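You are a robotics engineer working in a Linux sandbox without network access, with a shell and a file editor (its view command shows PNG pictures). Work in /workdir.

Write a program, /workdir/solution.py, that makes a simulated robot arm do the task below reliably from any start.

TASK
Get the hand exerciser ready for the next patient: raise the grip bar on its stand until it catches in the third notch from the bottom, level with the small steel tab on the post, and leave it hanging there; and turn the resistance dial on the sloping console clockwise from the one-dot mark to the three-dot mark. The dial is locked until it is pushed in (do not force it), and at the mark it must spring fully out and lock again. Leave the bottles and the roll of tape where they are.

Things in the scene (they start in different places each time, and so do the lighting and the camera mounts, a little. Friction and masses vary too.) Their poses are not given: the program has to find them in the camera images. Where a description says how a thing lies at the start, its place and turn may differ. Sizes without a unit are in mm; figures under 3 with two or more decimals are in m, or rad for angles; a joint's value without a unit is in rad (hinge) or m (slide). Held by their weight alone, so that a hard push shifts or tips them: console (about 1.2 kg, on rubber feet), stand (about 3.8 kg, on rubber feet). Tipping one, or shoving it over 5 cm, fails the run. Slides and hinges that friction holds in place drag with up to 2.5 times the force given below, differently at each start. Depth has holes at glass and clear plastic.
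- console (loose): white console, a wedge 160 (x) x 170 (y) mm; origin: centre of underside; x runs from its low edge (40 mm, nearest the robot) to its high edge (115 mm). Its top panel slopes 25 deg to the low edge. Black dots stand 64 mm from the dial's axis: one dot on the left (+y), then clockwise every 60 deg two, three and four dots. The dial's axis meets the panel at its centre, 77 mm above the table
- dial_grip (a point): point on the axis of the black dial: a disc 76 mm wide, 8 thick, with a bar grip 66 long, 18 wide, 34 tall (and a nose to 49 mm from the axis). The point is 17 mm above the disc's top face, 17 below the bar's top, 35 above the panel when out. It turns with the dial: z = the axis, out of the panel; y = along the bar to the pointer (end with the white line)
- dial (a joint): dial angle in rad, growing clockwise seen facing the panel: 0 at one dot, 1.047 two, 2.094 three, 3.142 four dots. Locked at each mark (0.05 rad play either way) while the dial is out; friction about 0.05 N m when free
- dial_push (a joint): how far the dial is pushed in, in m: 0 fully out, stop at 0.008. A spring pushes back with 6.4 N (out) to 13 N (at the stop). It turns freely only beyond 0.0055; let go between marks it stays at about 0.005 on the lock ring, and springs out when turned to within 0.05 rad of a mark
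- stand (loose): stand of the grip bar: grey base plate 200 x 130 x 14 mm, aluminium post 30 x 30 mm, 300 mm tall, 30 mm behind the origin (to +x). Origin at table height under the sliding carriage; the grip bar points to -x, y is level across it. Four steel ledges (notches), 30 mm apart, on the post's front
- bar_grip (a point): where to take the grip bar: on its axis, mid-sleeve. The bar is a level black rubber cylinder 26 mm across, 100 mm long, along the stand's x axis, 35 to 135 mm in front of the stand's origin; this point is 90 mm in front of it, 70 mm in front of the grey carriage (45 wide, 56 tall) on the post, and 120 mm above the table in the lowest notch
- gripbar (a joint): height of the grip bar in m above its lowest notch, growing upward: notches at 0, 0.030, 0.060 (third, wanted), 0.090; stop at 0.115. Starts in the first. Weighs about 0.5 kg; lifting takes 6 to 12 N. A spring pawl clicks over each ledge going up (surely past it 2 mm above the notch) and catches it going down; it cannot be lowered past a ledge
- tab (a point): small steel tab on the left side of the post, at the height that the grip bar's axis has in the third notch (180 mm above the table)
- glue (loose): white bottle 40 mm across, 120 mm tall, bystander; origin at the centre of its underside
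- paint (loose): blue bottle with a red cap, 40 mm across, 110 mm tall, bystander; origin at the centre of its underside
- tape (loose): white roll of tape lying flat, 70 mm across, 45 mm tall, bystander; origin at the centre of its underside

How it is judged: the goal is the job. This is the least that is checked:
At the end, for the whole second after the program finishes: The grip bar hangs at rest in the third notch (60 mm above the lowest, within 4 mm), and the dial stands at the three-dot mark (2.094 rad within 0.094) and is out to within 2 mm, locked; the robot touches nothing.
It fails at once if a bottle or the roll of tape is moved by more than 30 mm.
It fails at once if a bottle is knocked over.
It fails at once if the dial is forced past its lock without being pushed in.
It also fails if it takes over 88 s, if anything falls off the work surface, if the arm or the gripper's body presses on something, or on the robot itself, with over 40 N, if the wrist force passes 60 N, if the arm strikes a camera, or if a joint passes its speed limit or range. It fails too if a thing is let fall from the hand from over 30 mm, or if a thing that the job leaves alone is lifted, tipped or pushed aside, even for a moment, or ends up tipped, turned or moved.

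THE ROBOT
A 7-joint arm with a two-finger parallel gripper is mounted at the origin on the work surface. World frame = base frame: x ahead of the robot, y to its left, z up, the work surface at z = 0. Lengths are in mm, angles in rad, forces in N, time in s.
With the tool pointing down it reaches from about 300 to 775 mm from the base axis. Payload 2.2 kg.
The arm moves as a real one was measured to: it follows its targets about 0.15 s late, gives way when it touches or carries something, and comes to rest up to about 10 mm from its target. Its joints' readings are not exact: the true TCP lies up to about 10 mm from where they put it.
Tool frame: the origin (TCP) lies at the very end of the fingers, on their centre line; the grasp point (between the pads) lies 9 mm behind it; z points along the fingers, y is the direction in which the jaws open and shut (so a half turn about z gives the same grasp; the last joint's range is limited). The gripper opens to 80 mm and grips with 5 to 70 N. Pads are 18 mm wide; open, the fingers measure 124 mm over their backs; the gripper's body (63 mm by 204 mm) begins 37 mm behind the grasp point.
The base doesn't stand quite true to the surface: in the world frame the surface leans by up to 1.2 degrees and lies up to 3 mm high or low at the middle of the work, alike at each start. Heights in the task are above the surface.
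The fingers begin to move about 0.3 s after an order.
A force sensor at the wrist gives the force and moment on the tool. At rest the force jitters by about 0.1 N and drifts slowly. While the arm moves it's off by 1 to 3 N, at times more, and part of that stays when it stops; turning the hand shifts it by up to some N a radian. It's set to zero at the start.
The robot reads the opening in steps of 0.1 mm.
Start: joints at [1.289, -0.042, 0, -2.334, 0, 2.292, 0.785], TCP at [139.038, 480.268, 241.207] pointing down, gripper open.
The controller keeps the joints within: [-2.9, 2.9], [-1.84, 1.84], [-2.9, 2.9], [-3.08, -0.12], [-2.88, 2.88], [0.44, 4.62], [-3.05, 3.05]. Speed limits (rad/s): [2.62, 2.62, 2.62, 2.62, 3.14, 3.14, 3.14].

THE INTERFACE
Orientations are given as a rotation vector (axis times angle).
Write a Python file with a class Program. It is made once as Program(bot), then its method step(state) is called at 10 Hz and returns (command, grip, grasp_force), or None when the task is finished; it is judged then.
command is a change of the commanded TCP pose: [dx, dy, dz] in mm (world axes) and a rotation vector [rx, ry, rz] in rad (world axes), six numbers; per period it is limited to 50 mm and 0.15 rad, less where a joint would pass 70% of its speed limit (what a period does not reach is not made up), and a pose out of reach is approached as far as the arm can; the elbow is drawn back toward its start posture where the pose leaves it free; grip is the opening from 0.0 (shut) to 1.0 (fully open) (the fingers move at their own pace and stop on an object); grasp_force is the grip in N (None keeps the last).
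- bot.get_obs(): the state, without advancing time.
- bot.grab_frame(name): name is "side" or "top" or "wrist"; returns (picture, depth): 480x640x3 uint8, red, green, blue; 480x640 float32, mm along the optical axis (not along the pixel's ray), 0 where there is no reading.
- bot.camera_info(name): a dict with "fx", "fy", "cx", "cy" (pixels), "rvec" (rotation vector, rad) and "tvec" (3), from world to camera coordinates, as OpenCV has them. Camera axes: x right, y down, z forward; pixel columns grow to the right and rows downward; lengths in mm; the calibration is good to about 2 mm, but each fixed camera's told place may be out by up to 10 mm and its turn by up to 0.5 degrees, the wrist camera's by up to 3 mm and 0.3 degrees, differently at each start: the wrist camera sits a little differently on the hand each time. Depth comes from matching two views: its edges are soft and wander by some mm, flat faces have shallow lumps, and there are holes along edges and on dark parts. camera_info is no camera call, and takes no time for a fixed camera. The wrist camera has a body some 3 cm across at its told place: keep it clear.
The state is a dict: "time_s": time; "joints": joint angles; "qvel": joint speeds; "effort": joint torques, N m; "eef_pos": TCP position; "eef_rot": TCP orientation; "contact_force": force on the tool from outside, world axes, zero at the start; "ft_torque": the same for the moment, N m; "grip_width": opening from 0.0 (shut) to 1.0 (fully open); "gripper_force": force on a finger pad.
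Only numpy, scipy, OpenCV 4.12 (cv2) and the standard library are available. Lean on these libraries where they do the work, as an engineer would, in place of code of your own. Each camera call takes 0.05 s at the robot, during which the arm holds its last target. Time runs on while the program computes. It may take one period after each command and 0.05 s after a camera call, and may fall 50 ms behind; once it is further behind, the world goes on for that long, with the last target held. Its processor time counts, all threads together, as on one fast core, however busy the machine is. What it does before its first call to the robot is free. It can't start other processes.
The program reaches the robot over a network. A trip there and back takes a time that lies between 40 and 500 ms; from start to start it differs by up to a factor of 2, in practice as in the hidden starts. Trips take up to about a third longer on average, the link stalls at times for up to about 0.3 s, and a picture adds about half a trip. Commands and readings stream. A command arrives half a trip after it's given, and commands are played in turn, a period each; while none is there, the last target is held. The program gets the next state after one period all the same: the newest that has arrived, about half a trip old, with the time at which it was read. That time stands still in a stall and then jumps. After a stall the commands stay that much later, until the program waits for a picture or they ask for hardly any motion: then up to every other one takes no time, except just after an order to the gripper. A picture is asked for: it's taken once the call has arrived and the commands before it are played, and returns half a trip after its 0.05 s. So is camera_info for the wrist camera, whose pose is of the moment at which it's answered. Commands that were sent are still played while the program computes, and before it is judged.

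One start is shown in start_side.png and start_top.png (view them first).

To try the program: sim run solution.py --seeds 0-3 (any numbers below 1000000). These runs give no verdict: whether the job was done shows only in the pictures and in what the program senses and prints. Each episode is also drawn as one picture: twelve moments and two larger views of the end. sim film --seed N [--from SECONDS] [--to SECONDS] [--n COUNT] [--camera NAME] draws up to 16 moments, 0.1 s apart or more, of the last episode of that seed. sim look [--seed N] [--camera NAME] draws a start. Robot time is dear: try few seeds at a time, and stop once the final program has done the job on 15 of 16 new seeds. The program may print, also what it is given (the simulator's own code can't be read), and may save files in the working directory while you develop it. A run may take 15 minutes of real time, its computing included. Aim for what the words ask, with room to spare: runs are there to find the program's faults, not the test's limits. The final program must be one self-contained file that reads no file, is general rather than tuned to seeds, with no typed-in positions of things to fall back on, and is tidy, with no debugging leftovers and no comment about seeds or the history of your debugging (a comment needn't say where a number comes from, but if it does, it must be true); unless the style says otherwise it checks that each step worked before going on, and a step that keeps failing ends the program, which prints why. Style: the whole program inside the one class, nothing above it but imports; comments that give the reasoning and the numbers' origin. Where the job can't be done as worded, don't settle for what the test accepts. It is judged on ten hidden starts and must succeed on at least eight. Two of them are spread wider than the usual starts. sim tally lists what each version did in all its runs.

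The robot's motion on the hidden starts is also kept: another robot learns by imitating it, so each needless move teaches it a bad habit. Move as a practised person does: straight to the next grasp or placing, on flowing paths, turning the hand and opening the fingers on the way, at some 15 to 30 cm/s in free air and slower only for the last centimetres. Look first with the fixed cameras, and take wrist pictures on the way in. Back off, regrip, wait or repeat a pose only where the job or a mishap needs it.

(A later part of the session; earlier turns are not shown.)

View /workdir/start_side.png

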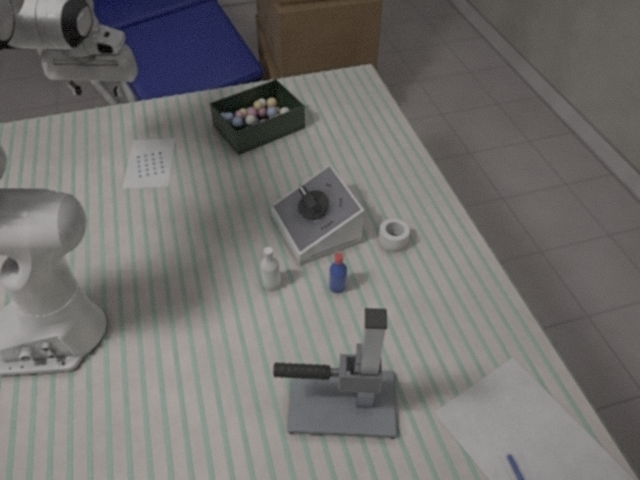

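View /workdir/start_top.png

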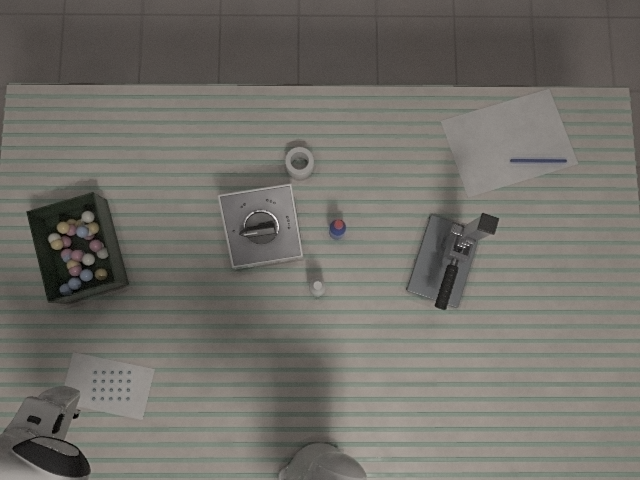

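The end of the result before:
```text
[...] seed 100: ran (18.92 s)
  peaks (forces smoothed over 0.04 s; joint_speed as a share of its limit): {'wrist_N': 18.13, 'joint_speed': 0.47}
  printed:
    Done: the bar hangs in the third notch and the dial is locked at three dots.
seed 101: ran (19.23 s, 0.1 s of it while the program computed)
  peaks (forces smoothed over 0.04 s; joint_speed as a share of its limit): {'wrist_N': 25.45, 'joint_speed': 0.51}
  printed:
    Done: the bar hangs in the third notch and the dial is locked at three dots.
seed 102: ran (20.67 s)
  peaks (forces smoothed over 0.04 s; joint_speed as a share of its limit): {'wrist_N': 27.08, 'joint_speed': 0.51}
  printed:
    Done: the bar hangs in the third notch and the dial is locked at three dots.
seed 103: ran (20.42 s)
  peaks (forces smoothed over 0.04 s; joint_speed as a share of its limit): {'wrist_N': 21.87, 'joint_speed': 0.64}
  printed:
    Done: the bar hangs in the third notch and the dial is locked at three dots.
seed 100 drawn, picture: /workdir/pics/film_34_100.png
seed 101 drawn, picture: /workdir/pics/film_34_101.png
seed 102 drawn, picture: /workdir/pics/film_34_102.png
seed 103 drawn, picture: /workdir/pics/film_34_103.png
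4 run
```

```bash
cd /workdir; for r in 104-107 108-111 112-115; do sim run solution.py --seeds $r | grep -v -e drawn -e printed; done
cat > ends.py <<'E'
import cv2,numpy as np,glob,subprocess
T=[]
for s in range(100,116):
    f=cv2.imread(sorted(glob.glob(f'pics/film_*_{s}.png'))[-1]); w=f[675:,:600]; top=f[675:,600:]
    st=cv2.imread(subprocess.run(['sim','look','--seed',str(s),'--camera','top'],capture_output=True,text=True).stdout.split()[-1]); st=cv2.resize(st,top.shape[1::-1],interpolation=cv2.INTER_AREA)
    g=lambda i:cv2.cvtColor(i,cv2.COLOR_BGR2GRAY)
    o=cv2.resize(np.dstack([g(st),g(top),g(st)])[90:340,100:500],None,fx=1.6,fy=1.6)
    t=np.hstack([o,cv2.resize(w[:,80:520],(360,400))]); cv2.putText(t,str(s),(5,30),0,1,(0,0,255),2); T.append(t)
for n,k0 in (('m.png',0),('m2.png',8)): cv2.imwrite(n,np.vstack([np.hstack(T[k:k+2]) for k in range(k0,k0+8,2)]))
E
python3 ends.py
```

View /workdir/m.png

View /workdir/m2.png

```text
seed 104: ran (18.38 s)
  peaks (forces smoothed over 0.04 s; joint_speed as a share of its limit): {'wrist_N': 25.85, 'joint_speed': 0.37}
    Done: the bar hangs in the third notch and the dial is locked at three dots.
seed 105: ran (19.06 s, 0.06 s of it while the program computed)
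  peaks (forces smoothed over 0.04 s; joint_speed as a share of its limit): {'wrist_N': 27.83, 'joint_speed': 0.34}
    Done: the bar hangs in the third notch and the dial is locked at three dots.
seed 106: ran (20.11 s)
  peaks (forces smoothed over 0.04 s; joint_speed as a share of its limit): {'wrist_N': 23.94, 'joint_speed': 0.5}
    Done: the bar hangs in the third notch and the dial is locked at three dots.
seed 107: ran (19.38 s)
  peaks (forces smoothed over 0.04 s; joint_speed as a share of its limit): {'wrist_N': 27.39, 'joint_speed': 0.36}
    Done: the bar hangs in the third notch and the dial is locked at three dots.
4 run
seed 108: ran (19.2 s)
  peaks (forces smoothed over 0.04 s; joint_speed as a share of its limit): {'wrist_N': 24.07, 'joint_speed': 0.37}
    Done: the bar hangs in the third notch and the dial is locked at three dots.
seed 109: ran (18.6 s)
  peaks (forces smoothed over 0.04 s; joint_speed as a share of its limit): {'wrist_N': 22.98, 'joint_speed': 0.53}
    Done: the bar hangs in the third notch and the dial is locked at three dots.
seed 110: ran (18.62 s)
  peaks (forces smoothed over 0.04 s; joint_speed as a share of its limit): {'wrist_N': 25.86, 'joint_speed': 0.52}
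    Done: the bar hangs in the third notch and the dial is locked at three dots.
seed 111: ran (19.37 s)
  peaks (forces smoothed over 0.04 s; joint_speed as a share of its limit): {'wrist_N': 29.07, 'joint_speed': 0.53}
    Done: the bar hangs in the third notch and the dial is locked at three dots.
4 run
seed 112: ran (18.63 s)
  peaks (forces smoothed over 0.04 s; joint_speed as a share of its limit): {'wrist_N': 23.92, 'joint_speed': 0.39}
    Done: the bar hangs in the third notch and the dial is locked at three dots.
seed 113: ran (19.02 s)
  peaks (forces smoothed over 0.04 s; joint_speed as a share of its limit): {'wrist_N': 26.96, 'joint_speed': 0.67}
    Done: the bar hangs in the third notch and the dial is locked at three dots.
seed 114: ran (19.87 s)
  peaks (forces smoothed over 0.04 s; joint_speed as a share of its limit): {'wrist_N': 25.56, 'joint_speed': 0.49}
    Done: the bar hangs in the third notch and the dial is locked at three dots.
seed 115: ran (19.85 s)
  peaks (forces smoothed over 0.04 s; joint_speed as a share of its limit): {'wrist_N': 36.97, 'joint_speed': 0.56}
    Done: the bar hangs in the third notch and the dial is locked at three dots.
4 run
```

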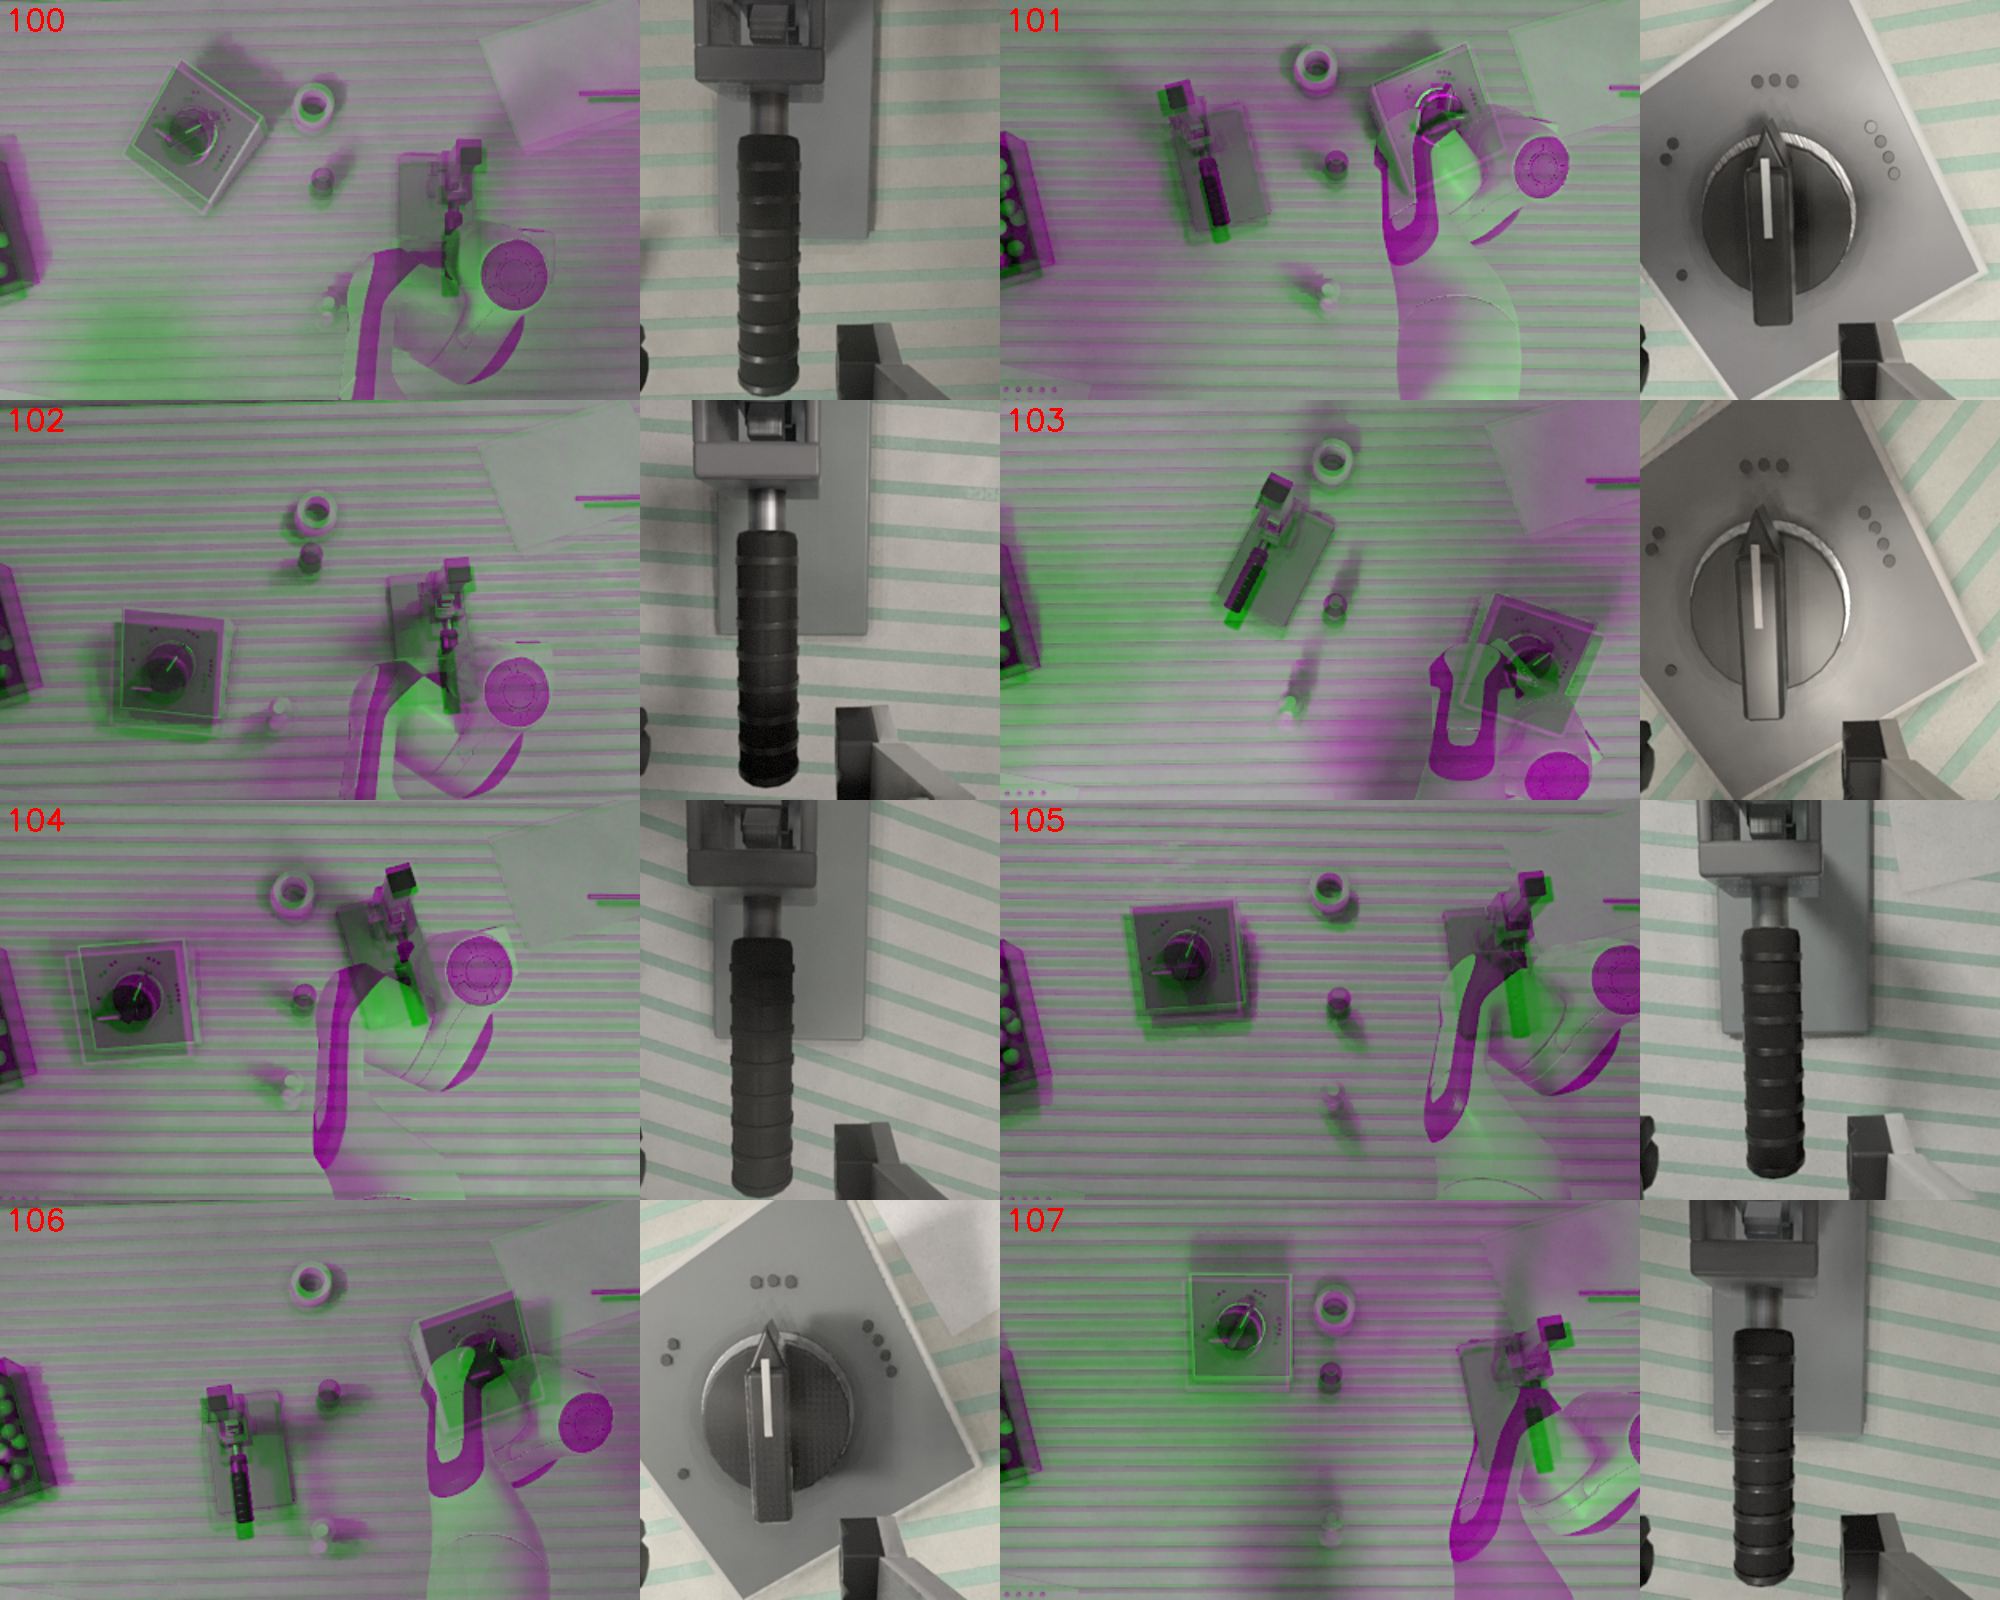

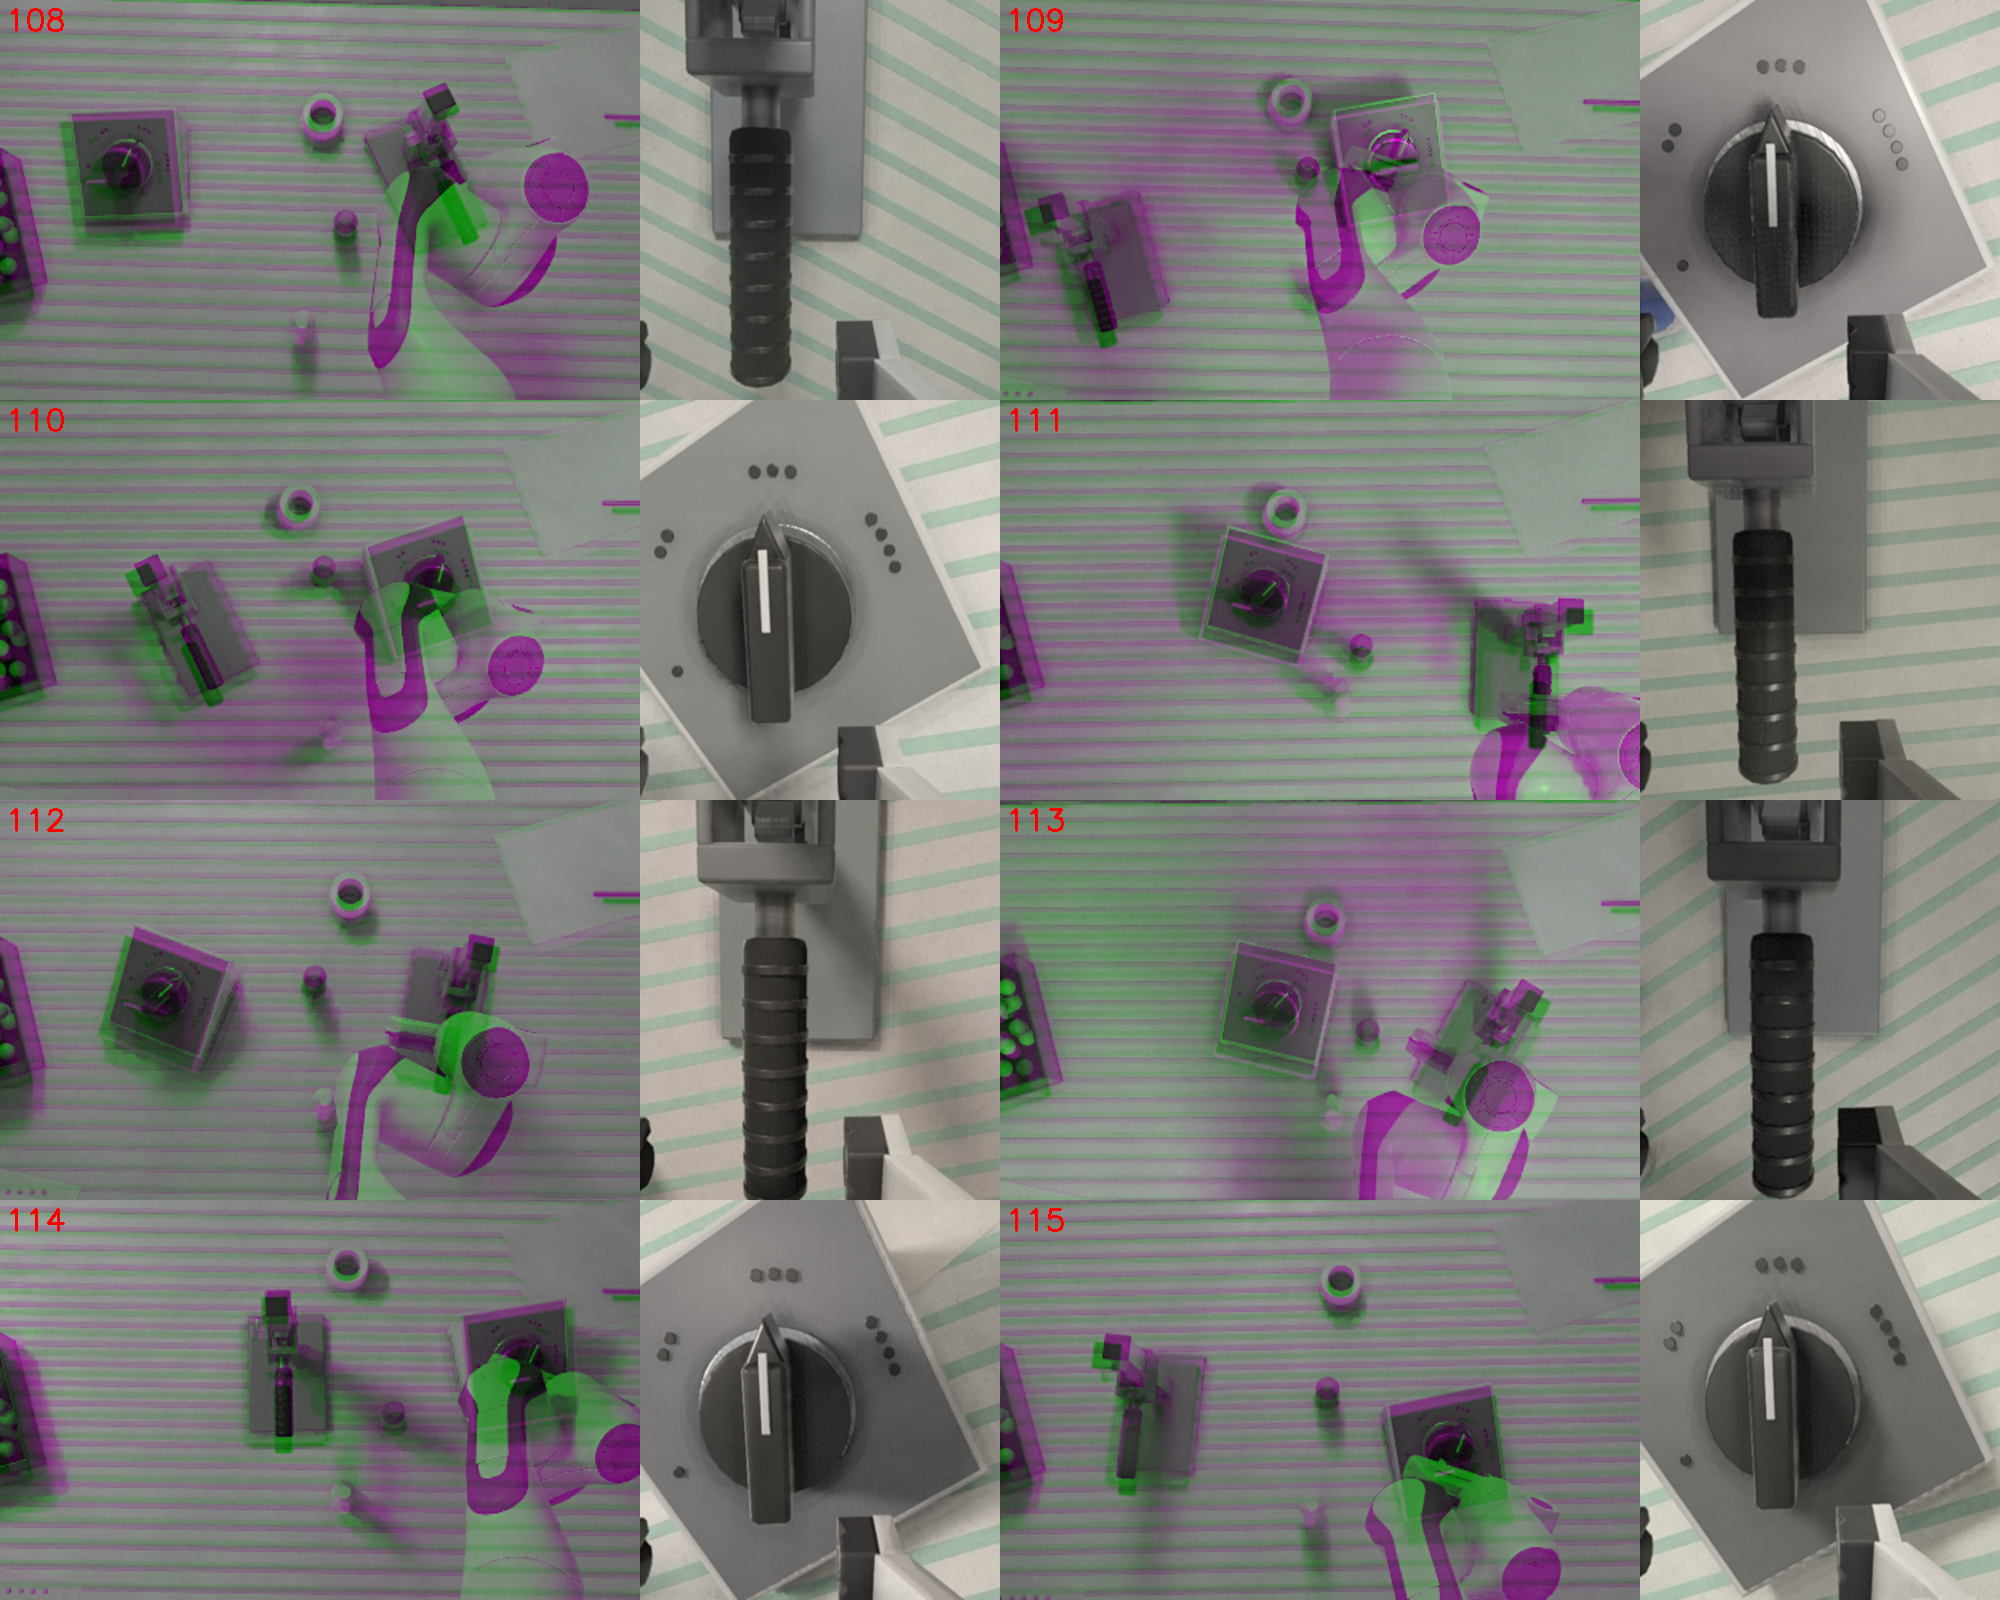

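```bash
cd /workdir; cat > ends2.py <<'E'
import cv2,numpy as np,subprocess
T=[]
for s in range(100,116):
    o=subprocess.run(['sim','film','--seed',str(s),'--from','0','--to','30','--n','2','--camera','top'],capture_output=True,text=True)
    f=cv2.imread(o.stdout.split()[-1]); 
    if s==100: print(f.shape,o.stdout)
    h=f.shape[0]; w=h*4//3; g=lambda i:cv2.cvtColor(i,cv2.COLOR_BGR2GRAY); a,b=g(f[:,:w]),g(f[:,w:2*w])
    t=cv2.resize(np.dstack([a,b,a])[int(.2*h):int(.75*h),int(.17*w):int(.83*w)],(660,412),interpolation=cv2.INTER_CUBIC); cv2.putText(t,str(s),(5,30),0,1,(0,0,255),2); T.append(t)
T+=[T[0]*0]*2
cv2.imwrite('m.png',np.vstack([np.hstack(T[k:k+3]) for k in range(0,9,3)])); cv2.imwrite('m2.png',np.vstack([np.hstack(T[k:k+3]) for k in range(9,18,3)]))
E
python3 ends2.py; sim tally
```

View /workdir/m.png

View /workdir/m2.png

```text
(450, 1200, 3) picture: /workdir/pics/part_1_100.png

version 1, probe.py: 8 runs, on seeds 0-7; peak wrist force 0 N, highest fall 0 mm, largest shift of a thing to be left alone 0 mm
version 2, exp1.py: 2 runs, on seeds 1-2; peak wrist force 1 N, highest fall 0 mm, largest shift of a thing to be left alone 0 mm
version 3, dev.py: 1 runs, on seeds 2; peak wrist force 29 N, highest fall 0 mm, largest shift of a thing to be left alone 0 mm
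version 4, dev.py: 2 runs, on seeds 0-1; peak wrist force 25 N, highest fall 0 mm, largest shift of a thing to be left alone 0 mm
version 5, dev.py: 4 runs, on seeds 3-6; peak wrist force 27 N, highest fall 0 mm, largest shift of a thing to be left alone 0 mm
version 6, dev.py: 2 runs, on seeds 3,7; peak wrist force 26 N, highest fall 0 mm, largest shift of a thing to be left alone 0 mm
version 7, dev.py: 3 runs, on seeds 7,11,47; peak wrist force 52 N, highest fall 0 mm, largest shift of a thing to be left alone 0 mm
version 8, dev.py: 6 runs, on seeds 11,28,31,35,52,54; peak wrist force 38 N, highest fall 0 mm, largest shift of a thing to be left alone 0 mm
version 9, fault.py: 2 runs, on seeds 17,53; peak wrist force 28 N, highest fall 0 mm, largest shift of a thing to be left alone 0 mm
version 10, solution.py as it stands: 16 runs, on seeds 100-115; peak wrist force 37 N, highest fall 0 mm, largest shift of a thing to be left alone 0 mm
```

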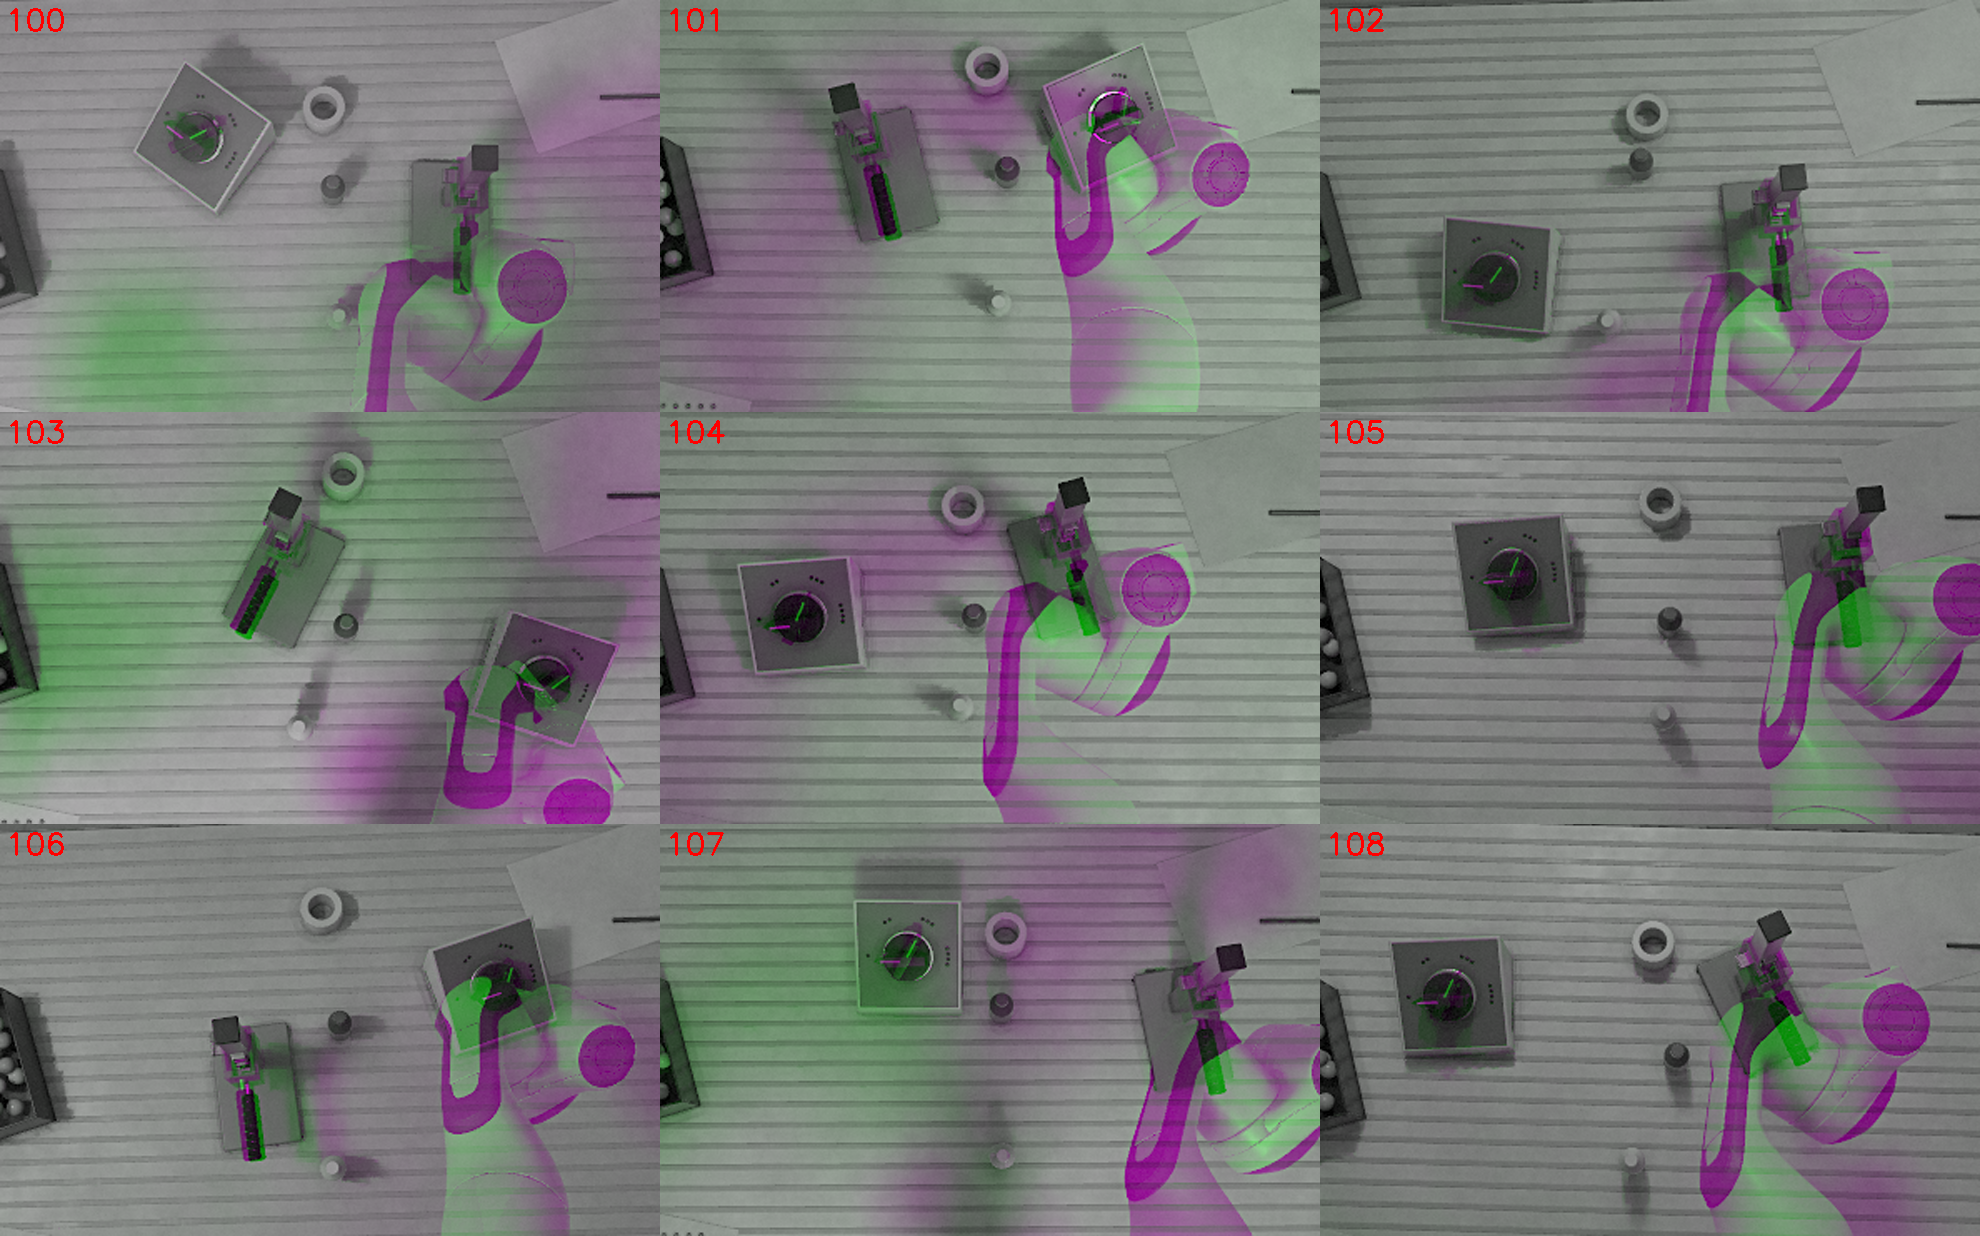

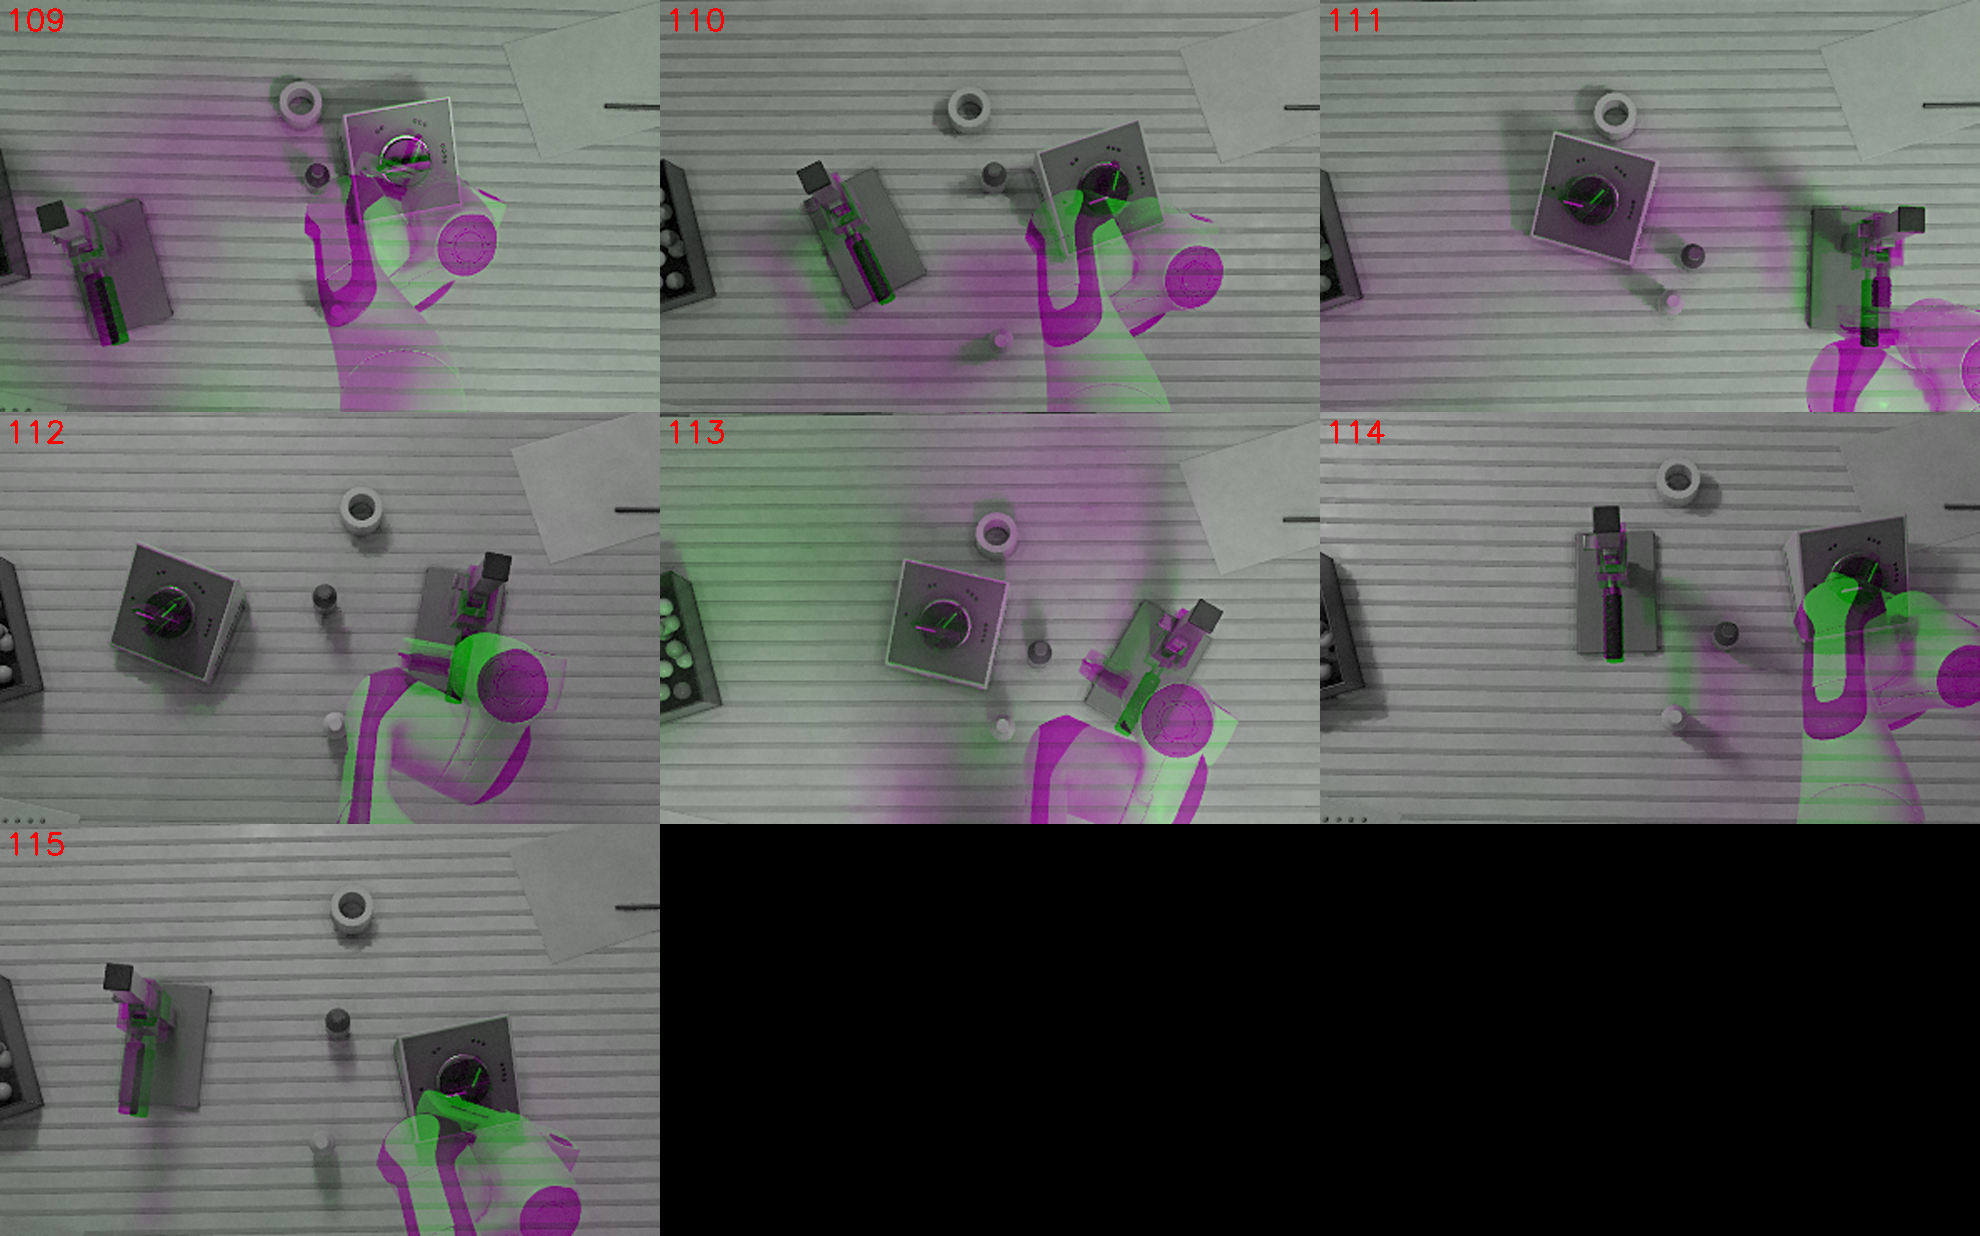

